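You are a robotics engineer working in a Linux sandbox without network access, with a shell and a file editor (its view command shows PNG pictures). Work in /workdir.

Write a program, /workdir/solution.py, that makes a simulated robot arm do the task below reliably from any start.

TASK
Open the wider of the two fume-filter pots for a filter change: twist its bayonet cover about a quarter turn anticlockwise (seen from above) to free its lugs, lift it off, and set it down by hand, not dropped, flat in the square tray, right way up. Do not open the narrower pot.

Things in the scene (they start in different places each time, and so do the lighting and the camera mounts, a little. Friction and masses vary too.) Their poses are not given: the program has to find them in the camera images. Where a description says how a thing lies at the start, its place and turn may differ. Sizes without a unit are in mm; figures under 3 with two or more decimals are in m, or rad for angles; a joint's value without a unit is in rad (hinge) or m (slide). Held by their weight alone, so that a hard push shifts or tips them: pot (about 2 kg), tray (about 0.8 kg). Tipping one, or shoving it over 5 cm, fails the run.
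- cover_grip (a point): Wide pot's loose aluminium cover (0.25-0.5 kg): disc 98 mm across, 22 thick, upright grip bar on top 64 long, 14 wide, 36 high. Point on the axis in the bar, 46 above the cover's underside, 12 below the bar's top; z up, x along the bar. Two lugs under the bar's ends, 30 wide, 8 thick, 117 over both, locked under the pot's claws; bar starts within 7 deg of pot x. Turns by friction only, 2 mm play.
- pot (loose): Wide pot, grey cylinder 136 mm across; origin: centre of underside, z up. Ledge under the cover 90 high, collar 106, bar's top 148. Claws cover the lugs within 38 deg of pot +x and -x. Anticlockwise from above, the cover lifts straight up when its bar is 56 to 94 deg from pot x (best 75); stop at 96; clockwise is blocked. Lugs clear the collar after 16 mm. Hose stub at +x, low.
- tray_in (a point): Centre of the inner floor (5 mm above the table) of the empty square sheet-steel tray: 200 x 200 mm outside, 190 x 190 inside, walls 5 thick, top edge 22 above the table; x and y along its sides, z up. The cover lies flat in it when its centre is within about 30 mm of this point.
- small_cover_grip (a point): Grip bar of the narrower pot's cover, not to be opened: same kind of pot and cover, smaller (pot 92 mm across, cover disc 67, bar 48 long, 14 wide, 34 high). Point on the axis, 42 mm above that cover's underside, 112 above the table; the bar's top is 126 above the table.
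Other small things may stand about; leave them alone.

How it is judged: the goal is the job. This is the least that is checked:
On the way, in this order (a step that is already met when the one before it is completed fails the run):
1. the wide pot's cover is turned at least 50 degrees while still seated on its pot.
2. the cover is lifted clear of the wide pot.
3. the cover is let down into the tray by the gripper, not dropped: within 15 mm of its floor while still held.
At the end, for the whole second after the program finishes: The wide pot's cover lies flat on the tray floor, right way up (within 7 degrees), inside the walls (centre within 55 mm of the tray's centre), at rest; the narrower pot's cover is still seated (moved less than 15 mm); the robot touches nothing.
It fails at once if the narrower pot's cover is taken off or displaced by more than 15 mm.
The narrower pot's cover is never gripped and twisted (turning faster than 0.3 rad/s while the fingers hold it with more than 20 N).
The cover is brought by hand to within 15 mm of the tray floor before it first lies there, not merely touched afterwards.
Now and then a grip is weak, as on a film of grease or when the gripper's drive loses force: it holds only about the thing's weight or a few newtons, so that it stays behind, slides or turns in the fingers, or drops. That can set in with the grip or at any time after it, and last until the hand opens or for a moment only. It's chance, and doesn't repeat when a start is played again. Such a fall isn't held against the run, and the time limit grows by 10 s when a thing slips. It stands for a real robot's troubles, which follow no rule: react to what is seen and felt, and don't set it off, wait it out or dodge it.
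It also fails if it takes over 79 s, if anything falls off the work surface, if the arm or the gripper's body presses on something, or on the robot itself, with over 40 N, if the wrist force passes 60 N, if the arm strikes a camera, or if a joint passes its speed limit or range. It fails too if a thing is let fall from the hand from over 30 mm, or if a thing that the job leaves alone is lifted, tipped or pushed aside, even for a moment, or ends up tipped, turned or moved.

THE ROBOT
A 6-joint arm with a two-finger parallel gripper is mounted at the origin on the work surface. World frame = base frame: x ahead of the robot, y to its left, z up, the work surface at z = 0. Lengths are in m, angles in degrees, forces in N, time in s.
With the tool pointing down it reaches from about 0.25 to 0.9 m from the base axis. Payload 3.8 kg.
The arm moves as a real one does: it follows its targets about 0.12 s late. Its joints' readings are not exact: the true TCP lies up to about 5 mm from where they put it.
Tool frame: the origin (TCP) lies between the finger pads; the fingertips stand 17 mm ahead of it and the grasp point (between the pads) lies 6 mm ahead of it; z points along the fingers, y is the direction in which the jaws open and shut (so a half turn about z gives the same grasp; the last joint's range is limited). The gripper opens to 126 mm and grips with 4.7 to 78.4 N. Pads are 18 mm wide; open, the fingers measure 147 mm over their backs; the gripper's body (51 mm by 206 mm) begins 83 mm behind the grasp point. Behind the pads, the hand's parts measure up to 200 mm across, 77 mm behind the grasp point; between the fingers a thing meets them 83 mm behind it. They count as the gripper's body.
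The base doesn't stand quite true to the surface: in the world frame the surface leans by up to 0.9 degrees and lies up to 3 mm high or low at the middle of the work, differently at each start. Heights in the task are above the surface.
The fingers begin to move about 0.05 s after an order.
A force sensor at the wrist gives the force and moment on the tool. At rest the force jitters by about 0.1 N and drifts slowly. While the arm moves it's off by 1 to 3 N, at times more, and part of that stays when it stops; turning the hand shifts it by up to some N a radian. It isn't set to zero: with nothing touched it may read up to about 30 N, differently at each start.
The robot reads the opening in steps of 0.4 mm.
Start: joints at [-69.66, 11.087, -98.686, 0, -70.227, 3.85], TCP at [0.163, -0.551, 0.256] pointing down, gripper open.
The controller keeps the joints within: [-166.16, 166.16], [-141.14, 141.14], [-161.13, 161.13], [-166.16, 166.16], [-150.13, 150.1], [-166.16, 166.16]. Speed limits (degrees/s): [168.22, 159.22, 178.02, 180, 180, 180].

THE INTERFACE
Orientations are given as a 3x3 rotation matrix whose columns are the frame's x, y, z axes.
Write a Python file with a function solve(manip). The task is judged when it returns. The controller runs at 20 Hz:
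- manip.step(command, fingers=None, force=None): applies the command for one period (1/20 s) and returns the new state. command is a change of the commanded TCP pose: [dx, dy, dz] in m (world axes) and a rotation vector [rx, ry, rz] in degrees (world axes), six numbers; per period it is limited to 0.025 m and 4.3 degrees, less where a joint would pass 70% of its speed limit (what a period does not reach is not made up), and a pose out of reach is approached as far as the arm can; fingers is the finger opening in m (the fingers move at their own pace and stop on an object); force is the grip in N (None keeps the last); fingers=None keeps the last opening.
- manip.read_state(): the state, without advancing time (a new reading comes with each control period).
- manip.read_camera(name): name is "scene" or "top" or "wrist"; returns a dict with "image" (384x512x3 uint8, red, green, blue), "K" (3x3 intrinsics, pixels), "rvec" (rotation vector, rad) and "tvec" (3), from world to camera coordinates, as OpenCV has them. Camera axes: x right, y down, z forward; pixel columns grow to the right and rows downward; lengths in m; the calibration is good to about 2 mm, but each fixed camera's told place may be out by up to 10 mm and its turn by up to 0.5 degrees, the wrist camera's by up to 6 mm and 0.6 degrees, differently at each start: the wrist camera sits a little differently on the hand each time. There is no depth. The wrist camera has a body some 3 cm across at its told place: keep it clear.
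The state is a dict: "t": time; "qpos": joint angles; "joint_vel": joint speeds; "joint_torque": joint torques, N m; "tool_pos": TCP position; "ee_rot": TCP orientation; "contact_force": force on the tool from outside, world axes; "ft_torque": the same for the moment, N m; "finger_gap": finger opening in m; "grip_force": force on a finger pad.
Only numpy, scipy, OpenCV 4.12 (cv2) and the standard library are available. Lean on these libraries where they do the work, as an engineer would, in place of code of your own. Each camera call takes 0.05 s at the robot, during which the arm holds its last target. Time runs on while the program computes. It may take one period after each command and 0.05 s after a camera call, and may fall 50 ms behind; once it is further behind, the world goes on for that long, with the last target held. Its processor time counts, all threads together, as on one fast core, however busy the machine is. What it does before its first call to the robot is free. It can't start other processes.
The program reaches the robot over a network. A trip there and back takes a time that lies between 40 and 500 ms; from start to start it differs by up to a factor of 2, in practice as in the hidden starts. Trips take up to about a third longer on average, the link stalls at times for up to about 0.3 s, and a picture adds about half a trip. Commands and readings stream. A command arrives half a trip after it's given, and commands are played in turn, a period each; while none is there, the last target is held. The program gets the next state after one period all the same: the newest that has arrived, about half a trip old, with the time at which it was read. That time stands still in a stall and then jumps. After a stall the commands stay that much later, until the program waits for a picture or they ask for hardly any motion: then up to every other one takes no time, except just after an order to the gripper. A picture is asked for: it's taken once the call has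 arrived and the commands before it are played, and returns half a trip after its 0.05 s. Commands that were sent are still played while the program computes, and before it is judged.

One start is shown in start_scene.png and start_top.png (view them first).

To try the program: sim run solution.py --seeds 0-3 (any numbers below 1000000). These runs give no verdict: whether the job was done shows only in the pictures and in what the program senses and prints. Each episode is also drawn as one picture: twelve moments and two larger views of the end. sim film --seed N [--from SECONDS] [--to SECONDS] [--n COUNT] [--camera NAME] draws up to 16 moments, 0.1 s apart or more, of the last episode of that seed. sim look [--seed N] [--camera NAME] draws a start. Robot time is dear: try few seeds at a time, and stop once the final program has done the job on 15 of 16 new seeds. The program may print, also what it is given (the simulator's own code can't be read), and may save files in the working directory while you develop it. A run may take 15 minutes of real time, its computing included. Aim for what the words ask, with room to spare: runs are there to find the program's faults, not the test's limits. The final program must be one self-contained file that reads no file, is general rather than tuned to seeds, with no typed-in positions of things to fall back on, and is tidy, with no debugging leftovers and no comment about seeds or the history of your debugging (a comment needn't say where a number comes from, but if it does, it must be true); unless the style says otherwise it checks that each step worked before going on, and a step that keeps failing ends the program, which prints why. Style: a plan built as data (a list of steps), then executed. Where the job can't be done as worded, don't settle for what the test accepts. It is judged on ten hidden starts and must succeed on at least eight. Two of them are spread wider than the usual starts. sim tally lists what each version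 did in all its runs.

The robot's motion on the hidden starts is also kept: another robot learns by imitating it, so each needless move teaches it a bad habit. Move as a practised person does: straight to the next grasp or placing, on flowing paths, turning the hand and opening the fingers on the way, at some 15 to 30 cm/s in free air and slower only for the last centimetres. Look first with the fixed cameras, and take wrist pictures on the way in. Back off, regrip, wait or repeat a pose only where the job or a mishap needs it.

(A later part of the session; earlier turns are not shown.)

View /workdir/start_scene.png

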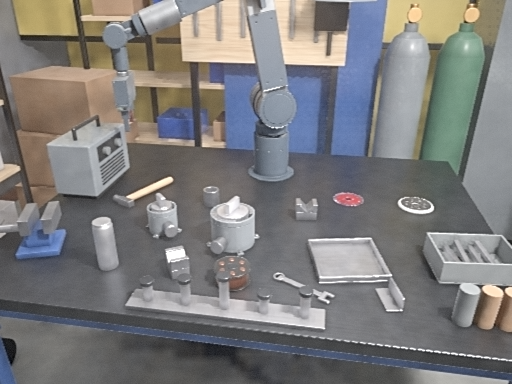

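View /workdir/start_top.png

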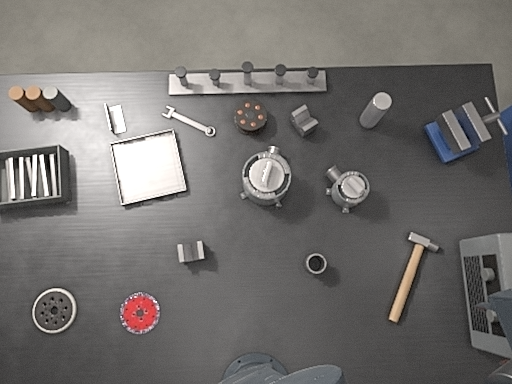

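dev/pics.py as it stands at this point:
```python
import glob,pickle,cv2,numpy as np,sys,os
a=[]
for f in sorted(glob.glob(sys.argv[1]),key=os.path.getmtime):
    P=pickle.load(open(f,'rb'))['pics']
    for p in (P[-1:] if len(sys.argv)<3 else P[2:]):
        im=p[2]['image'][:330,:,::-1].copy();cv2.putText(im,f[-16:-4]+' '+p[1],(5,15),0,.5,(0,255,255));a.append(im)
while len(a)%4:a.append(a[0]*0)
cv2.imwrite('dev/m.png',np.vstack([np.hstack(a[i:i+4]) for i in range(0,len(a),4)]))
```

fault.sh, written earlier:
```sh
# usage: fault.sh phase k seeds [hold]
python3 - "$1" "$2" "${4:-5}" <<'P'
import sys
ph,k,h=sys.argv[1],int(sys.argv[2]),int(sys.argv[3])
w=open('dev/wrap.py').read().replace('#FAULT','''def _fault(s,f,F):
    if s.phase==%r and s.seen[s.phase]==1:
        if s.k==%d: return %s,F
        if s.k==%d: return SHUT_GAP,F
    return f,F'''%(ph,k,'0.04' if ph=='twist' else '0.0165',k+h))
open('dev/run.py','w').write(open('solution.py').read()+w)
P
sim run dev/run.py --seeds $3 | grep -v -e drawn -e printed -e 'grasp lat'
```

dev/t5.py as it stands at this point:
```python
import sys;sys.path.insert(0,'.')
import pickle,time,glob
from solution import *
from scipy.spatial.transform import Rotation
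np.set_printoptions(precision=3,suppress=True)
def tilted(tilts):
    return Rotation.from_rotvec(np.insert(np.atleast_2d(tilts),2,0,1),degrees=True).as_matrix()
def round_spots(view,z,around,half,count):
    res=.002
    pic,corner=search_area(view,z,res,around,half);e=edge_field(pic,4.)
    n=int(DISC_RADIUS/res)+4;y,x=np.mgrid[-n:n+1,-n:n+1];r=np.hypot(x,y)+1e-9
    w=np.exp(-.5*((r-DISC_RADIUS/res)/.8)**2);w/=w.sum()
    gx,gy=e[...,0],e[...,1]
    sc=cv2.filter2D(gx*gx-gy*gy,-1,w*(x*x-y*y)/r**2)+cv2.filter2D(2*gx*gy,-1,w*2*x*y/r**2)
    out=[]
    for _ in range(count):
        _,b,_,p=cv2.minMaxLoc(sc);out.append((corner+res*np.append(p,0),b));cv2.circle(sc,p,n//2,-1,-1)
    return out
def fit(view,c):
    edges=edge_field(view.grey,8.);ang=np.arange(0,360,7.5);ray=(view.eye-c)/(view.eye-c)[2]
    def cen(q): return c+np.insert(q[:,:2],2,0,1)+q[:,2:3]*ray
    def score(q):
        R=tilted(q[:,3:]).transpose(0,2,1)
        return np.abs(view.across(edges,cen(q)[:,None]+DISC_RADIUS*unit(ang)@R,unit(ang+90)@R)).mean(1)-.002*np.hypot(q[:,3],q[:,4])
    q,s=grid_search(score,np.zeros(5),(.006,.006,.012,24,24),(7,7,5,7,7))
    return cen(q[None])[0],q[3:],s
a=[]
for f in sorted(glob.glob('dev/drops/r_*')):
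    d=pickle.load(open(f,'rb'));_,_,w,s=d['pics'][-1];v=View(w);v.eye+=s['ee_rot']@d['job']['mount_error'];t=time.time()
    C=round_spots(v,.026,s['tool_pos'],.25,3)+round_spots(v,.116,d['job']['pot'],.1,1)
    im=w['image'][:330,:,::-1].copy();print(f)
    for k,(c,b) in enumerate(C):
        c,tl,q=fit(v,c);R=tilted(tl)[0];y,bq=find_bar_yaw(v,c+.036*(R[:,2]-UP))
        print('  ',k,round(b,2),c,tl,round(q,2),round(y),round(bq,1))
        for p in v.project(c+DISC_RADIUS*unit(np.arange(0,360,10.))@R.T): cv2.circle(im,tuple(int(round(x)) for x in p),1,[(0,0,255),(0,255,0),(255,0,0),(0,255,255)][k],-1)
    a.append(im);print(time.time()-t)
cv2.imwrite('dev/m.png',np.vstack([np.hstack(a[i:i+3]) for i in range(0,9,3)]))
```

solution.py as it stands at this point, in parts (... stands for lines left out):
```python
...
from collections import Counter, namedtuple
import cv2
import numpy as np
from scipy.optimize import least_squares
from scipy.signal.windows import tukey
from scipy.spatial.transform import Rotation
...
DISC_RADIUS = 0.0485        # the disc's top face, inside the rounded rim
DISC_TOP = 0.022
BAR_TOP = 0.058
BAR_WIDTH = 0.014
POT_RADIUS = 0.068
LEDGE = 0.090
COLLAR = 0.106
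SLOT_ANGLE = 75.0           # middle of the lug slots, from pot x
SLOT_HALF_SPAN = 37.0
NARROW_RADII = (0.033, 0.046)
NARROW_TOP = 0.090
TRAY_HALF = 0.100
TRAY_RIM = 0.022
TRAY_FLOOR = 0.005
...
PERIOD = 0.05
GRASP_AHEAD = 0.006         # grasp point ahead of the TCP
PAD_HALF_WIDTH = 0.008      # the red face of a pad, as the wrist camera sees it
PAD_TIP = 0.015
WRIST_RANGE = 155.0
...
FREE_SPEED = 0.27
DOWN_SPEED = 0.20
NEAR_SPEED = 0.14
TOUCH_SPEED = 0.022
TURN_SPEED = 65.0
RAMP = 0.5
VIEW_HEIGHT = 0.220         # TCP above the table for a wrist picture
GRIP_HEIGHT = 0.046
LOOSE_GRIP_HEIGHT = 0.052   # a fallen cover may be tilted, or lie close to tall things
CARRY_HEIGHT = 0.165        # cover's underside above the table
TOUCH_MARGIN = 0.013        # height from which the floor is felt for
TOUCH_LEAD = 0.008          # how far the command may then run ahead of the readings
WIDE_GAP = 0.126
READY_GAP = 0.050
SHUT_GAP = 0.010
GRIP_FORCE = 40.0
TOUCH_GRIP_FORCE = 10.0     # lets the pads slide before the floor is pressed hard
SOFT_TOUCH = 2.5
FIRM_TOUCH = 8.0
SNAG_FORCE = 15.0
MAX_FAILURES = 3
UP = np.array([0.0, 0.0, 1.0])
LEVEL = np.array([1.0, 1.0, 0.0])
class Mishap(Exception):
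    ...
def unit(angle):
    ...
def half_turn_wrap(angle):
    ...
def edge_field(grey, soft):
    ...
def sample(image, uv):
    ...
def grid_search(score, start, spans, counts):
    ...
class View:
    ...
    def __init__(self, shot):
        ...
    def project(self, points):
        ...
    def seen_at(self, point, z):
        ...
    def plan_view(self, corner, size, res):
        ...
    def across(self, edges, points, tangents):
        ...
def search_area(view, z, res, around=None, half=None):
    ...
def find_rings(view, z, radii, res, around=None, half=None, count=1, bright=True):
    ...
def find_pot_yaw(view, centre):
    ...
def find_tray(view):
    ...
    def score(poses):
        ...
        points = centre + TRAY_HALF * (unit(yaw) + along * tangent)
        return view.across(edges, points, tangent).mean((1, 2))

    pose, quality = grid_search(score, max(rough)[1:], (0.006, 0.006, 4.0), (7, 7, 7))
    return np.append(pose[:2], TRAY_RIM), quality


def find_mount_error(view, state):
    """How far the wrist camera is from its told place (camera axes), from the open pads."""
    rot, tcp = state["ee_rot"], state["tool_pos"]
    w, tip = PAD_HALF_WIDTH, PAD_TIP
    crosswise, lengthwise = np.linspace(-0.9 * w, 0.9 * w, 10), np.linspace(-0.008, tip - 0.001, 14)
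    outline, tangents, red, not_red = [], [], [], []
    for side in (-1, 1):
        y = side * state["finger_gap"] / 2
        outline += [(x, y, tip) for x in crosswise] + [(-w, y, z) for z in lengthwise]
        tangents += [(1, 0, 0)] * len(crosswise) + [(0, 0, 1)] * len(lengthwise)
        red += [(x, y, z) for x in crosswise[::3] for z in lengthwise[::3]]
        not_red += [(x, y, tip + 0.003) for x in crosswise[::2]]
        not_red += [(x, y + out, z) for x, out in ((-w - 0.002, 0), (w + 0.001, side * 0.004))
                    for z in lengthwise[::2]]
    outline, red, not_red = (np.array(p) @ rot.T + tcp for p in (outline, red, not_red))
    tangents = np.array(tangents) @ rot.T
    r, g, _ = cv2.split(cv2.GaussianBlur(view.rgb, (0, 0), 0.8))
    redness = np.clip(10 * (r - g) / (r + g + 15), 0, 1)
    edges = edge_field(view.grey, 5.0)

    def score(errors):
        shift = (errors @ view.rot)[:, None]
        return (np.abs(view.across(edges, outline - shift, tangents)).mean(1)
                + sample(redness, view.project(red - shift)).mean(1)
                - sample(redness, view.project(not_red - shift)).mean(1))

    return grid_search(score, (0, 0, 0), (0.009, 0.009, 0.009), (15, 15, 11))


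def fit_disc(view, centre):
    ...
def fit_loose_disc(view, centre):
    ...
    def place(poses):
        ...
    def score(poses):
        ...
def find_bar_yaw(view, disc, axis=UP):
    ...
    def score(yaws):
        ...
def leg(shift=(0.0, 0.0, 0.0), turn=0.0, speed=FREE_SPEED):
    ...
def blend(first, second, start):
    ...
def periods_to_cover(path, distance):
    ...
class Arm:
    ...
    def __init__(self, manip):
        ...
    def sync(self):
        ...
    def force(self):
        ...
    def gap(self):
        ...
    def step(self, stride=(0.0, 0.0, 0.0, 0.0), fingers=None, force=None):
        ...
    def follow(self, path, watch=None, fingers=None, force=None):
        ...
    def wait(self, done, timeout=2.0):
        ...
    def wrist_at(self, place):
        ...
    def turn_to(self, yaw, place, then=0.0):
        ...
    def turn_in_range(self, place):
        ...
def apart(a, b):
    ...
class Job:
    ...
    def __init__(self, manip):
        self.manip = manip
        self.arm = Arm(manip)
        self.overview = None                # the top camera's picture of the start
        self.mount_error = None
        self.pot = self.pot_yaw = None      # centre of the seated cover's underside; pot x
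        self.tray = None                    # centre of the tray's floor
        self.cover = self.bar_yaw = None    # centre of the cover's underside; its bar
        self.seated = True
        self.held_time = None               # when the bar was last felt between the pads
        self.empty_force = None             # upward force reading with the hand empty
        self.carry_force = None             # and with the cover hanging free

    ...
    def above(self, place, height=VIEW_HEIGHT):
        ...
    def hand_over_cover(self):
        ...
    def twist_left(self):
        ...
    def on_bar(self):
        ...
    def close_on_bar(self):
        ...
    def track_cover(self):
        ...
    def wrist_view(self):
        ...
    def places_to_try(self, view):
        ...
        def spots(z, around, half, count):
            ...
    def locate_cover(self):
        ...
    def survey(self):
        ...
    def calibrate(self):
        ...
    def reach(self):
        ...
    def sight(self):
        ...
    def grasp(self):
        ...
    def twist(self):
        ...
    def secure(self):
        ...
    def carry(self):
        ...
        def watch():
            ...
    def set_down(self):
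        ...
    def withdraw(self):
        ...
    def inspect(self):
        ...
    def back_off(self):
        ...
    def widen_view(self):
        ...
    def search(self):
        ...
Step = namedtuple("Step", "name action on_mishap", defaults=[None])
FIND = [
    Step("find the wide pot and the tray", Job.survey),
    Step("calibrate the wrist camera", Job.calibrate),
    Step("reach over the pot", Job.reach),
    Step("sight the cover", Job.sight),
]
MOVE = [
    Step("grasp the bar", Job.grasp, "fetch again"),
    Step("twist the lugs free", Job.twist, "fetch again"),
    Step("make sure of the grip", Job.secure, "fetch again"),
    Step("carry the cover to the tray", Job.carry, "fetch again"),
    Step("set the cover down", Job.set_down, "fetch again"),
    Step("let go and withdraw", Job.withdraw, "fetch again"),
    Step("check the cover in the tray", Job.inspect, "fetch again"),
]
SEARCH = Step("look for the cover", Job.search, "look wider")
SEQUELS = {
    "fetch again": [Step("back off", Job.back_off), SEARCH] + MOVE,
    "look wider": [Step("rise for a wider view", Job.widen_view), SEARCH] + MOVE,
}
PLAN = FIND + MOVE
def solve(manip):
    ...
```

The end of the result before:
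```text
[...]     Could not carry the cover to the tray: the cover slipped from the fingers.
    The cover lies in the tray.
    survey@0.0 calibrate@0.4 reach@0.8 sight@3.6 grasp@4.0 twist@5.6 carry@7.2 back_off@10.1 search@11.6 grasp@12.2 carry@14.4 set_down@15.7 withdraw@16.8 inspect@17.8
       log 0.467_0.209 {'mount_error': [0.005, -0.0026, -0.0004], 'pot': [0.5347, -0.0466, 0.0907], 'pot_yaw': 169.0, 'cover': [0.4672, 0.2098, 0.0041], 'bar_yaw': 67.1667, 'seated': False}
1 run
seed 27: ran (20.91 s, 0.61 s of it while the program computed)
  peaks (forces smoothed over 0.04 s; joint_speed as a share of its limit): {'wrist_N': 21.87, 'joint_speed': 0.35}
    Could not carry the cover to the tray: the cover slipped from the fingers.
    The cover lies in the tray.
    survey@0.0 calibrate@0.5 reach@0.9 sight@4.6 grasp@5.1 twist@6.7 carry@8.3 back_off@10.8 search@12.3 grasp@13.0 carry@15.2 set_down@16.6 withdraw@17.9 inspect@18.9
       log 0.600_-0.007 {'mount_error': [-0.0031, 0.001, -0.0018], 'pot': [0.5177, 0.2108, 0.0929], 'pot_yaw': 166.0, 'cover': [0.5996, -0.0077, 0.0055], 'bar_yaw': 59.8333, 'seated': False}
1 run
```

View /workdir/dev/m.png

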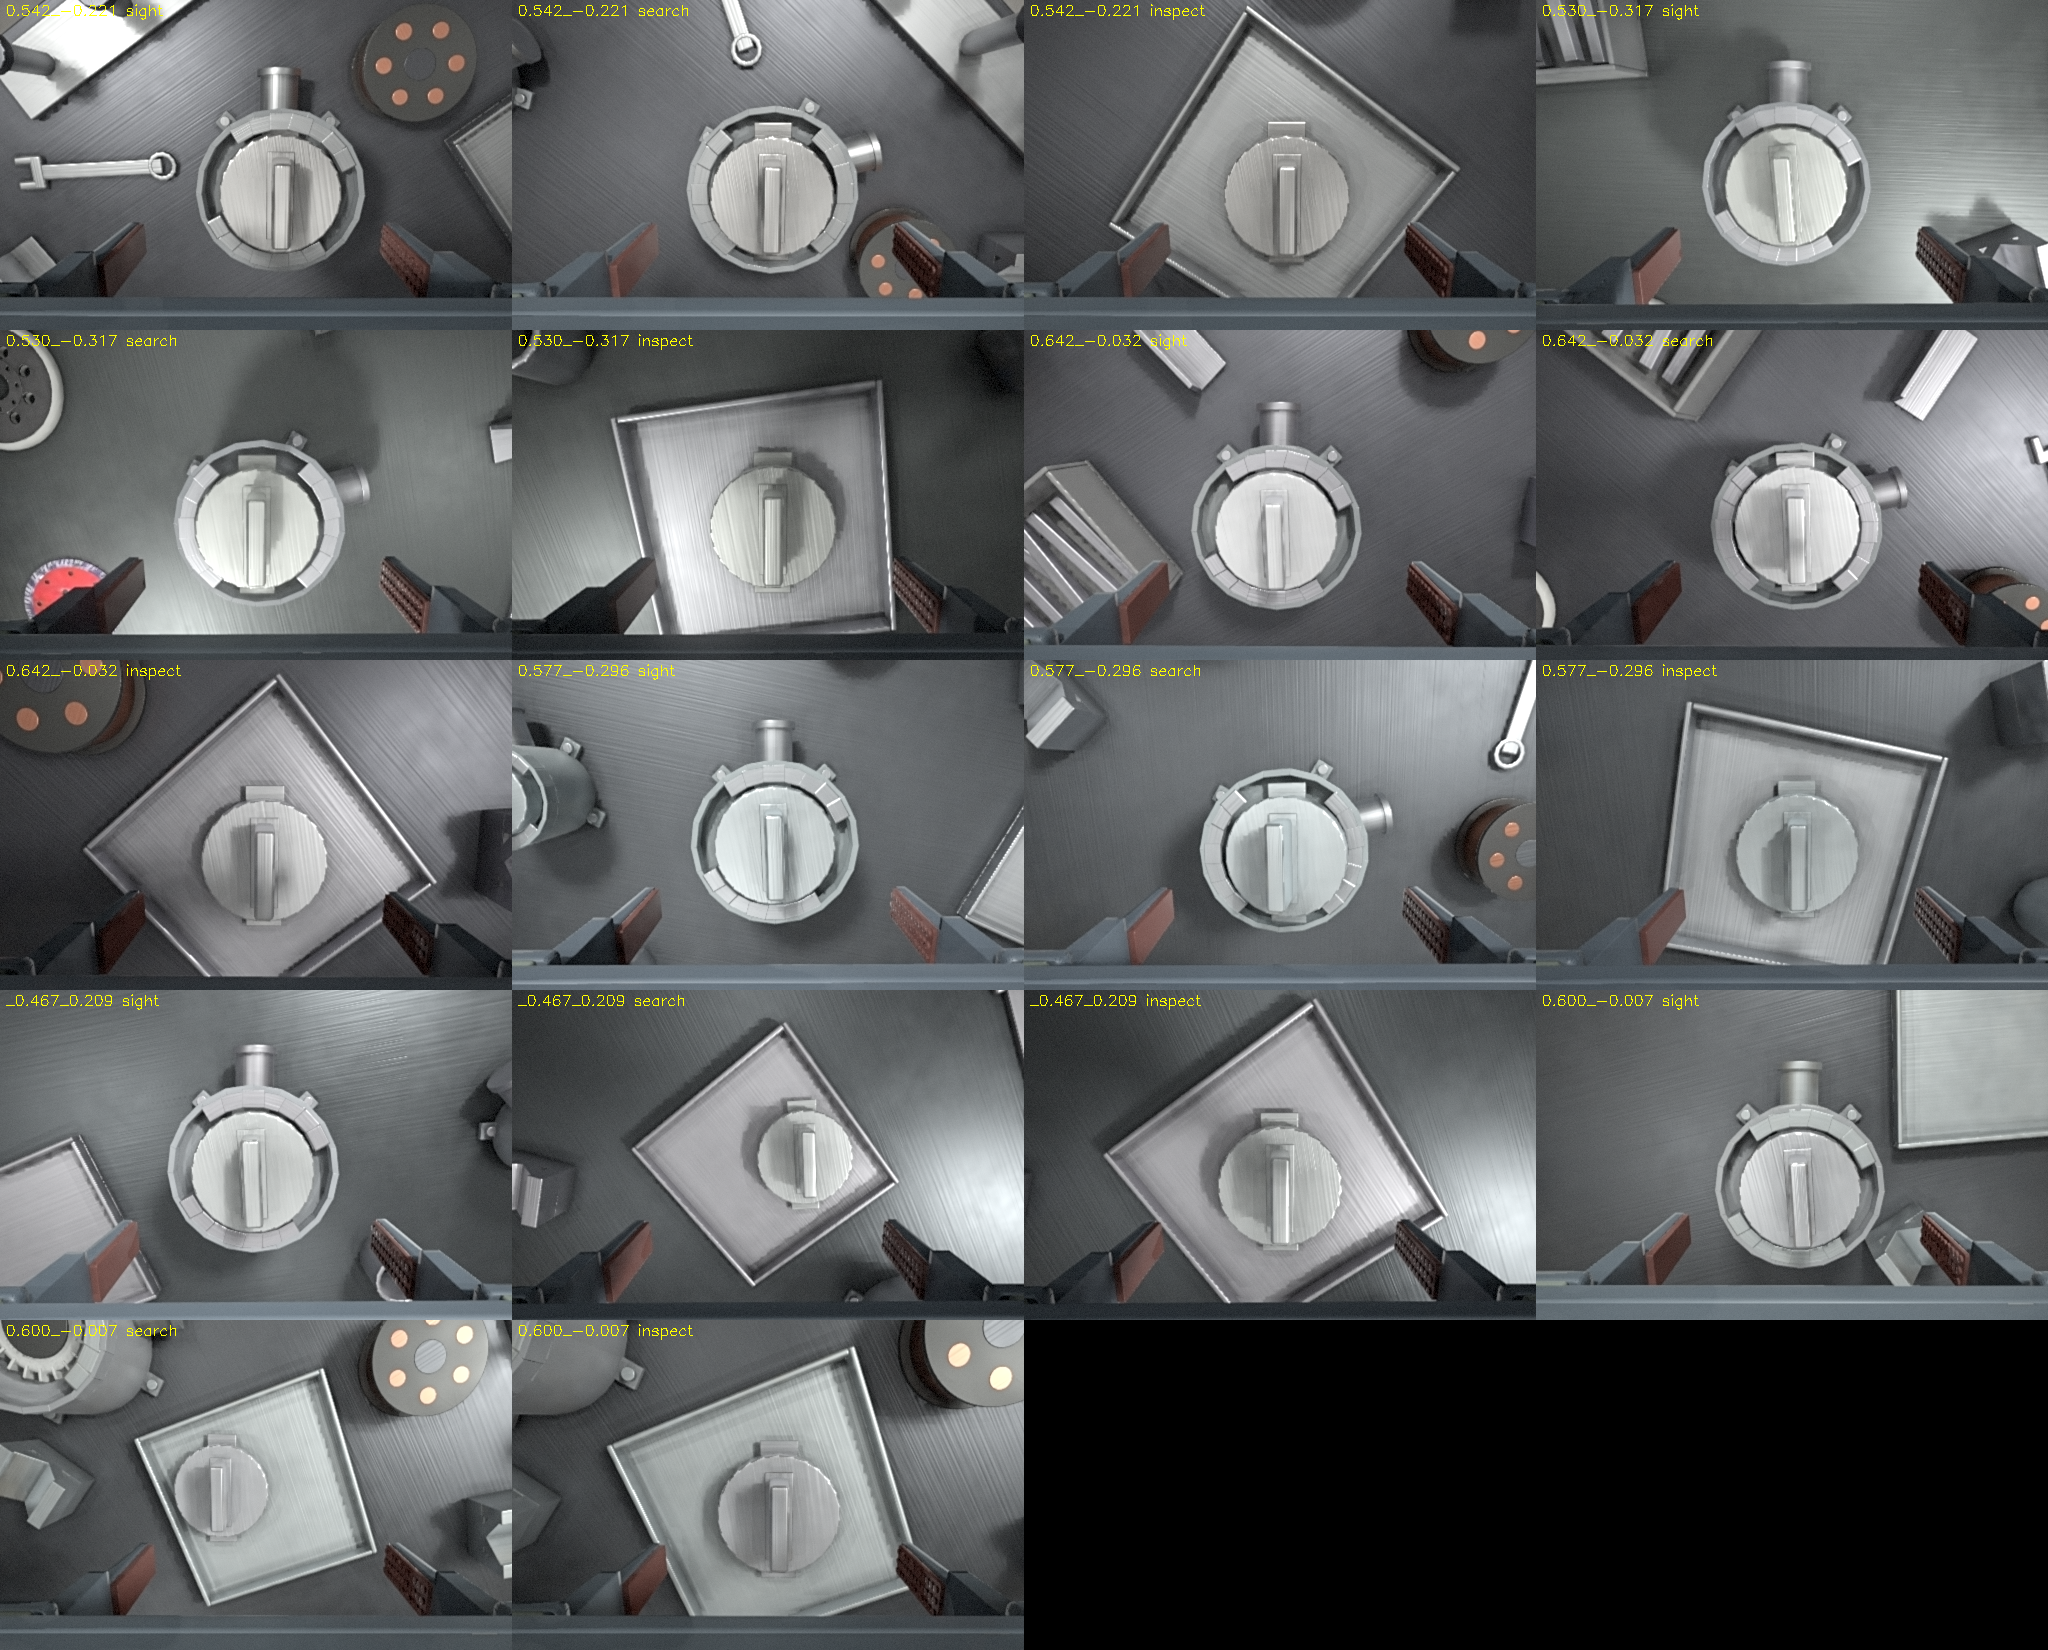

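```bash
cd /workdir; sim film --seed 24 --from 9 --to 12.74 --n 12 --camera wrist
```

```text
picture: /workdir/pics/part_0_24.png
```

View /workdir/pics/part_0_24.png

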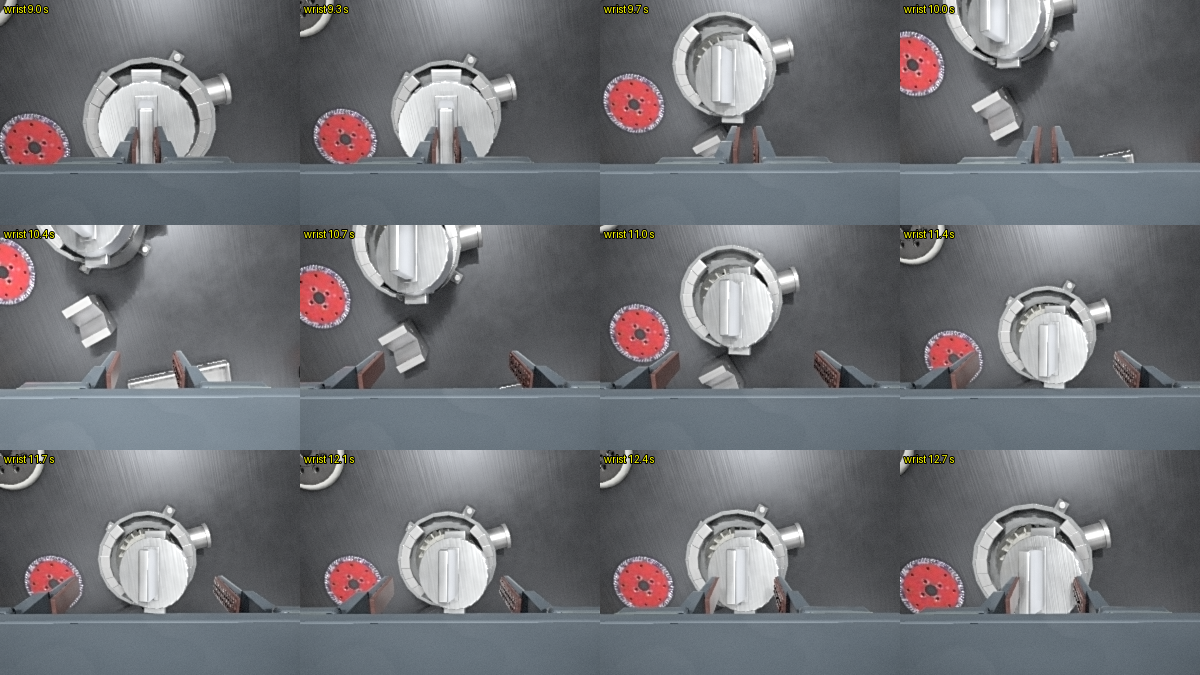

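```bash
cd /workdir; mv dev/r_* dev/rec/; sed 's|^open(.dev/run.py.*|open("dev/run.py","w").write(open("solution.py").read()+w+"\\ndef _s(j): j.wrist_view(); raise SystemError\\nJob.locate_cover=_s\\n")|' dev/fault.sh > dev/fault2.sh; (bash dev/fault2.sh carry 16 24-25; bash dev/fault2.sh carry 15 20-21; bash dev/fault2.sh carry 17 22-23; bash dev/fault2.sh carry 14 26-27) | grep ^seed; mkdir -p dev/ask; mv dev/r_* dev/ask; python3 dev/pics.py 'dev/ask/r_*'
```

View /workdir/dev/m.png

```text
seed 24: ran (12.92 s, 0.13 s of it while the program computed)
seed 25: ran (11.58 s, 0.08 s of it while the program computed)
seed 20: ran (13.91 s, 0.21 s of it while the program computed)
seed 21: ran (12.22 s, 0.07 s of it while the program computed)
seed 22: ran (12.5 s, 0.1 s of it while the program computed)
seed 23: ran (13.28 s, 0.15 s of it while the program computed)
seed 26: ran (10.52 s, 0.19 s of it while the program computed)
seed 27: ran (12.82 s, 0.19 s of it while the program computed)
```

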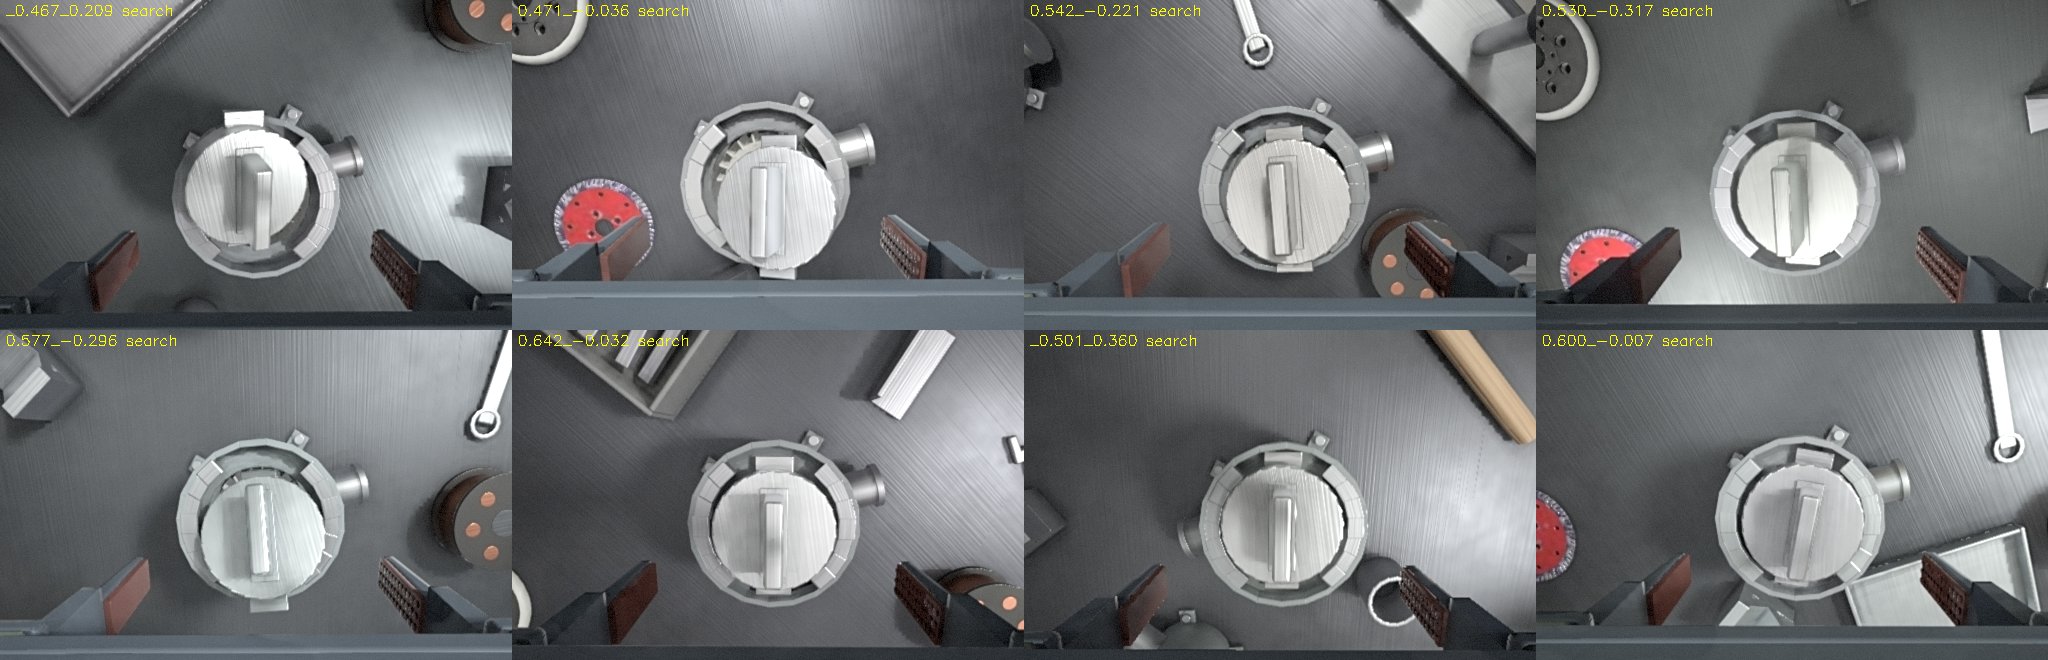

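```bash
cd /workdir; cat > dev/t6.py <<'E'
import sys;sys.path.insert(0,'.')
import pickle,time,glob
from solution import *
from scipy.optimize import differential_evolution
np.set_printoptions(precision=3,suppress=True,linewidth=200)
def rectangle(a,b,z,n,m):
    u,v=np.linspace(-.9*a,.9*a,n),np.linspace(-.6*b,.6*b,m)
    return [(x,s*b,z,1,0,0) for s in(-1,1) for x in u]+[(s*a,y,z,0,1,0) for s in(-1,1) for y in v]
ang=np.arange(0,360,7.5)
M=np.vstack([np.hstack([DISC_RADIUS*unit(ang),unit(ang+90)]),rectangle(.0315,.0065,.0355,9,4),rectangle(.036,.011,.0015,4,2)])
def fit(view,c,yaw,seed):
    edges=edge_field(view.grey,8.);sight=(view.eye-c)/(view.eye-c)[2]
    def place(q):
        R=Rotation.from_rotvec(np.insert(q[:,3:5],2,0,1),degrees=True)*Rotation.from_euler('z',q[:,5:],degrees=True)
        return c+np.insert(q[:,:2],2,0,1)+q[:,2:3]*sight,R.as_matrix().transpose(0,2,1)
    def parts(q):
        C,A=place(q);return np.abs(view.across(edges,C[:,None]+M[:,:3]@A,M[:,3:]@A))
    def cost(q):
        q=q.T.reshape(-1,6);return -parts(q).mean(1)+.001*np.hypot(q[:,3],q[:,4])
    r=differential_evolution(cost,[(-.006,.006)]*2+[(-.014,.024)]+[(-30,30)]*2+[(yaw-8,yaw+8)],strategy='rand1bin',mutation=(.3,.7),recombination=.9,popsize=25,maxiter=70,tol=0,polish=False,vectorized=True,updating='deferred',rng=seed)
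    C,A=place(r.x[None]);p=parts(r.x[None])[0]
    return C[0],A[0],r.x[3:],np.array([-r.fun,p[:48].mean(),p[48:74].mean()])
a=[]
for f in sorted(glob.glob('dev/ask/r_*'))+sorted(glob.glob('dev/drops/r_*'))+sorted(glob.glob('dev/rec/r_*')):
    d=pickle.load(open(f,'rb'));P=[p for p in d['pics'] if p[1] in('search','wrist_view','release')]
    if not P: continue
    _,_,w,s=P[0];v=View(w);v.eye+=s['ee_rot']@d['job']['mount_error'] if 'drops' in f else d['job']['mount_error']@v.rot
    j=Job.__new__(Job);vars(j).update(d['job']);j.overview=View(d['pics'][0][2]);j.arm=type('A',(),{'pos':s['tool_pos']})
    im=w['image'][:330,:,::-1].copy();im=cv2.resize(im,None,fx=2,fy=2);print(f,j.pot);best=None
    for k,c in enumerate(j.places_to_try(v)):
        y,bq=find_bar_yaw(v,c)
        for seed in (0,1):
            t=time.time();C,A,tl,q=fit(v,c,y,seed);print('  ',k,C,tl.round(),q,round(bq,1),round(time.time()-t,2))
            if best is None or q[0]>best[0]: best=(q[0],C,A)
    if best:
        for p in v.project(best[1]+M[:,:3]@best[2]): cv2.circle(im,tuple(int(round(2*x+.5)) for x in p),1,(0,0,255),-1)
        u=(2*v.project(best[1])).astype(int).clip([200,200],[824,460]);a.append(im[u[1]-200:u[1]+200,u[0]-200:u[0]+200])
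while len(a)%5:a.append(a[0]*0)
cv2.imwrite('dev/m.png',np.vstack([np.hstack(a[i:i+5]) for i in range(0,len(a),5)]))
E
python3 dev/t6.py
```

View /workdir/dev/m.png

```text
dev/ask/r_0.467_0.209.pkl [ 0.535 -0.047  0.092]
   0 [ 0.532 -0.033  0.122] [19.  9. 63.] [0.742 0.882 0.625] 16.7 0.28
   0 [ 0.532 -0.034  0.121] [19. 10. 66.] [0.74  0.883 0.669] 16.7 0.28
   1 [ 0.781 -0.195  0.016] [ -3. -17.  -5.] [0.187 0.257 0.135] 0.0 0.28
   1 [ 0.78  -0.194  0.019] [ -4. -18.  -4.] [0.182 0.254 0.132] 0.0 0.28
dev/ask/r_0.471_-0.036.pkl [0.421 0.348 0.093]
   0 [0.422 0.331 0.121] [-16. -12.  76.] [0.774 0.868 0.795] 40.1 0.28
   0 [0.422 0.331 0.121] [-17. -12.  76.] [0.774 0.866 0.798] 40.1 0.3
dev/ask/r_0.501_0.360.pkl [ 0.478 -0.25   0.089]
   0 [ 0.478 -0.252  0.11 ] [ 1. -1. 90.] [0.825 0.902 0.805] 18.4 0.25
   0 [ 0.478 -0.252  0.11 ] [ 1. -1. 90.] [0.826 0.9   0.809] 18.4 0.25
   1 [ 0.33  -0.123  0.013] [ -1.   1. 130.] [0.493 0.553 0.422] 11.2 0.25
   1 [ 0.333 -0.127  0.012] [  7. -18. 127.] [0.479 0.499 0.561] 11.2 0.25
dev/ask/r_0.530_-0.317.pkl [0.462 0.392 0.086]
   0 [0.461 0.39  0.112] [ -5. -15.  78.] [0.787 0.882 0.798] 14.8 0.26
   0 [0.461 0.389 0.112] [ -5. -15.  78.] [0.787 0.883 0.802] 14.8 0.27
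   1 [0.278 0.547 0.042] [-11. -13. 152.] [0.359 0.53  0.181] 1.4 0.27
   1 [0.277 0.546 0.041] [-13. -12. 152.] [0.364 0.535 0.186] 1.4 0.27
dev/ask/r_0.542_-0.221.pkl [0.699 0.057 0.089]
   0 [0.696 0.053 0.118] [-10.  -0.  46.] [0.837 0.921 0.832] 52.7 0.26
   0 [0.696 0.053 0.118] [-12.   2.  47.] [0.836 0.93  0.824] 52.7 0.27
   1 [ 0.71  -0.129  0.013] [-14.  17.  80.] [0.505 0.558 0.566] 10.3 0.29
   1 [ 0.71  -0.128  0.014] [-15.  17.  80.] [0.502 0.551 0.57 ] 10.3 0.24
dev/ask/r_0.577_-0.296.pkl [0.559 0.054 0.088]
   0 [0.559 0.047 0.116] [-26.  -5.  94.] [0.8   0.908 0.792] 11.7 0.25
   0 [0.559 0.047 0.116] [-26.  -5.  94.] [0.8   0.909 0.792] 11.7 0.24
dev/ask/r_0.600_-0.007.pkl [0.518 0.211 0.093]
   0 [0.518 0.209 0.116] [ 3. -0. 51.] [0.771 0.875 0.711] 23.8 0.25
   0 [0.518 0.209 0.117] [ 3. -0. 51.] [0.771 0.875 0.707] 23.8 0.26
   1 [0.564 0.08  0.051] [ 12. -10.  23.] [0.435 0.584 0.308] 1.7 0.27
   1 [0.564 0.08  0.05 ] [ 11. -10.  22.] [0.433 0.588 0.295] 1.7 0.27
dev/ask/r_0.642_-0.032.pkl [0.565 0.405 0.09 ]
   0 [0.563 0.401 0.111] [ 1. -0. 44.] [0.771 0.884 0.775] 13.2 0.26
   0 [0.563 0.401 0.111] [ 1. -0. 44.] [0.775 0.885 0.777] 13.2 0.26
dev/drops/r_0.460_-0.087.pkl [0.576 0.267 0.091]
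   0 [ 0.459 -0.086  0.021] [-1. -2. 41.] [0.77  0.81  0.834] 68.7 0.28
   0 [ 0.459 -0.086  0.021] [-0. -2. 41.] [0.776 0.809 0.85 ] 68.7 0.29
dev/drops/r_0.493_0.363.pkl [ 0.546 -0.283  0.086]
   0 [ 0.429 -0.011  0.047] [-19.  -4.  65.] [0.467 0.751 0.187] 6.9 0.28
   0 [ 0.429 -0.011  0.046] [-19.  -4.  66.] [0.467 0.745 0.207] 6.9 0.26
   1 [ 0.391 -0.144  0.025] [  4.  17. 127.] [0.43  0.541 0.343] 2.3 0.26
   1 [ 0.39  -0.145  0.023] [  2.  16. 126.] [0.43  0.538 0.337] 2.3 0.26
   2 [0.788 0.008 0.034] [-1.  9. -6.] [0.231 0.389 0.   ] 0.0 0.27
   2 [0.788 0.008 0.033] [-1.  9. -7.] [0.231 0.39  0.   ] 0.0 0.28
dev/drops/r_0.497_-0.379.pkl [0.659 0.054 0.09 ]
   0 [ 0.589 -0.211  0.024] [ 1. -1. 47.] [0.829 0.943 0.779] 42.5 0.27
   0 [ 0.589 -0.211  0.023] [ 1. -1. 47.] [0.829 0.943 0.782] 42.5 0.3
dev/drops/r_0.544_-0.339.pkl [0.507 0.35  0.089]
   0 [ 0.633 -0.125  0.047] [-25.  -9.  16.] [0.493 0.672 0.372] 9.8 0.27
   0 [ 0.633 -0.125  0.046] [-25.  -9.  16.] [0.493 0.669 0.377] 9.8 0.26
dev/drops/r_0.562_0.065.pkl [0.589 0.287 0.091]
   0 [0.579 0.041 0.038] [-11. -17.  42.] [0.745 0.863 0.763] 64.5 0.27
   0 [0.579 0.041 0.038] [-11. -17.  42.] [0.745 0.864 0.759] 64.5 0.25
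   1 [0.608 0.008 0.03 ] [10. -1. 27.] [0.455 0.522 0.462] 3.4 0.25
   1 [0.608 0.007 0.027] [10. -2. 29.] [0.457 0.533 0.453] 3.4 0.25
   2 [0.519 0.111 0.046] [ -2. -17.  91.] [0.439 0.468 0.514] 8.1 0.25
   2 [0.519 0.111 0.047] [ -2. -17.  91.] [0.435 0.465 0.516] 8.1 0.26
dev/drops/r_0.576_-0.325.pkl [ 0.578 -0.037  0.087]
   0 [ 0.577 -0.028  0.125] [-19.  -6.  21.] [0.6   0.726 0.516] 2.2 0.27
   0 [ 0.576 -0.029  0.127] [-19.  -8.  22.] [0.576 0.692 0.499] 2.2 0.26
dev/drops/r_0.592_0.379.pkl [0.583 0.079 0.093]
   0 [0.58  0.078 0.116] [ 1. -1. 53.] [0.801 0.916 0.824] 53.4 0.27
   0 [0.58  0.078 0.116] [ 1. -1. 53.] [0.801 0.919 0.816] 53.4 0.26
   1 [0.729 0.008 0.026] [ -1.  15. 115.] [0.353 0.357 0.42 ] 3.0 0.26
   1 [0.73  0.006 0.022] [ -1.  15. 114.] [0.353 0.365 0.407] 3.0 0.27
dev/drops/r_0.616_0.273.pkl [0.462 0.017 0.09 ]
   0 [0.458 0.02  0.126] [10. -8. 49.] [0.591 0.663 0.562] 6.3 0.25
   0 [0.458 0.02  0.126] [10. -8. 50.] [0.602 0.674 0.579] 6.3 0.25
   1 [0.553 0.203 0.049] [ -8. -26.  27.] [0.203 0.26  0.214] 0.0 0.25
   1 [0.553 0.203 0.05 ] [ -7. -26.  28.] [0.206 0.256 0.227] 0.0 0.26
dev/drops/r_0.670_0.242.pkl [0.509 0.026 0.088]
   0 [0.51  0.03  0.108] [-1. -4.  8.] [0.603 0.662 0.579] 2.7 0.26
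   0 [0.51  0.031 0.109] [-1. -4.  8.] [0.603 0.66  0.584] 2.7 0.28
   1 [0.659 0.134 0.021] [ -5. -12. 124.] [0.357 0.388 0.348] 3.1 0.27
   1 [0.659 0.134 0.021] [ -5. -11. 124.] [0.356 0.39  0.342] 3.1 0.29
dev/rec/r_0.467_0.209.pkl [ 0.535 -0.047  0.091]
   0 [0.507 0.202 0.024] [ 2.  0. 65.] [0.802 0.883 0.781] 15.0 0.27
   0 [0.507 0.202 0.024] [ 2.  0. 65.] [0.802 0.88  0.782] 15.0 0.26
   1 [0.525 0.189 0.017] [-18. -29.  68.] [0.58  0.473 0.925] 3.2 0.27
   1 [0.524 0.192 0.026] [-15. -29.  68.] [0.59  0.526 0.891] 3.2 0.28
dev/rec/r_0.471_-0.036.pkl [0.421 0.348 0.093]
   0 [0.414 0.344 0.108] [ 28. -17.  84.] [0.248 0.315 0.279] 1.6 0.27
   0 [0.414 0.345 0.107] [ 25. -19.  84.] [0.257 0.336 0.261] 1.6 0.28
   1 [0.424 0.129 0.023] [-0. -3. 75.] [0.863 0.956 0.835] 36.3 0.26
   1 [0.424 0.129 0.023] [-0. -3. 75.] [0.863 0.955 0.835] 36.3 0.25
dev/rec/r_0.530_-0.317.pkl [0.462 0.392 0.086]
   0 [0.458 0.388 0.108] [ 0. -2. 75.] [0.809 0.887 0.82 ] 20.8 0.25
   0 [0.458 0.388 0.108] [ 0. -2. 75.] [0.81  0.89  0.816] 20.8 0.26
   1 [0.277 0.548 0.041] [-11. -12. 152.] [0.362 0.529 0.179] 1.5 0.28
   1 [0.277 0.547 0.041] [-11. -13. 152.] [0.363 0.531 0.177] 1.5 0.27
dev/rec/r_0.542_-0.221.pkl [0.699 0.057 0.089]
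   0 [0.695 0.055 0.109] [-1.  2. 40.] [0.832 0.905 0.822] 61.0 0.26
   0 [0.695 0.055 0.109] [-1.  2. 40.] [0.832 0.908 0.823] 61.0 0.26
   1 [ 0.695 -0.116  0.023] [ -7.   0. 127.] [0.444 0.501 0.41 ] 3.7 0.27
   1 [ 0.695 -0.117  0.022] [ -7.   0. 128.] [0.446 0.501 0.416] 3.7 0.25
dev/rec/r_0.577_-0.296.pkl [0.559 0.054 0.088]
   0 [0.558 0.052 0.111] [ -4. -10.  90.] [0.748 0.876 0.723] 23.9 0.25
   0 [0.558 0.052 0.112] [ -4. -10.  90.] [0.747 0.878 0.724] 23.9 0.24
dev/rec/r_0.600_-0.007.pkl [0.518 0.211 0.093]
   0 [0.565 0.017 0.027] [ 4. -0. 60.] [0.765 0.848 0.734] 44.2 0.25
   0 [0.565 0.017 0.027] [ 4. -0. 60.] [0.765 0.849 0.736] 44.2 0.25
   1 [0.752 0.044 0.023] [-15.  -1.  73.] [0.428 0.476 0.445] 5.2 0.25
   1 [0.751 0.044 0.024] [-15.  -1.  73.] [0.427 0.474 0.445] 5.2 0.26
   2 [ 0.45  -0.048  0.034] [ -3.   1. 152.] [0.405 0.488 0.373] 7.6 0.35
   2 [ 0.451 -0.047  0.036] [ -2.  -0. 152.] [0.402 0.472 0.388] 7.6 0.36
dev/rec/r_0.600_-0.008.pkl [0.518 0.211 0.093]
   0 [0.571 0.027 0.027] [ 3.  0. 55.] [0.757 0.845 0.722] 47.6 0.32
   0 [0.571 0.027 0.026] [ 3.  0. 55.] [0.757 0.844 0.721] 47.6 0.25
   1 [0.752 0.044 0.021] [-15.  -1.  72.] [0.424 0.478 0.443] 5.3 0.28
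   1 [0.752 0.044 0.021] [-15.  -1.  72.] [0.423 0.478 0.44 ] 5.3 0.25
   2 [ 0.458 -0.041  0.05 ] [ -5.  -7. 156.] [0.4   0.467 0.399] 7.1 0.25
   2 [ 0.46  -0.04   0.053] [ -5.  -8. 157.] [0.413 0.485 0.397] 7.1 0.25
dev/rec/r_0.642_-0.032.pkl [0.565 0.405 0.09 ]
   0 [0.566 0.404 0.11 ] [-1.  1. 46.] [0.786 0.908 0.74 ] 13.0 0.25
   0 [0.566 0.404 0.11 ] [-0.  1. 46.] [0.784 0.908 0.742] 13.0 0.26
```

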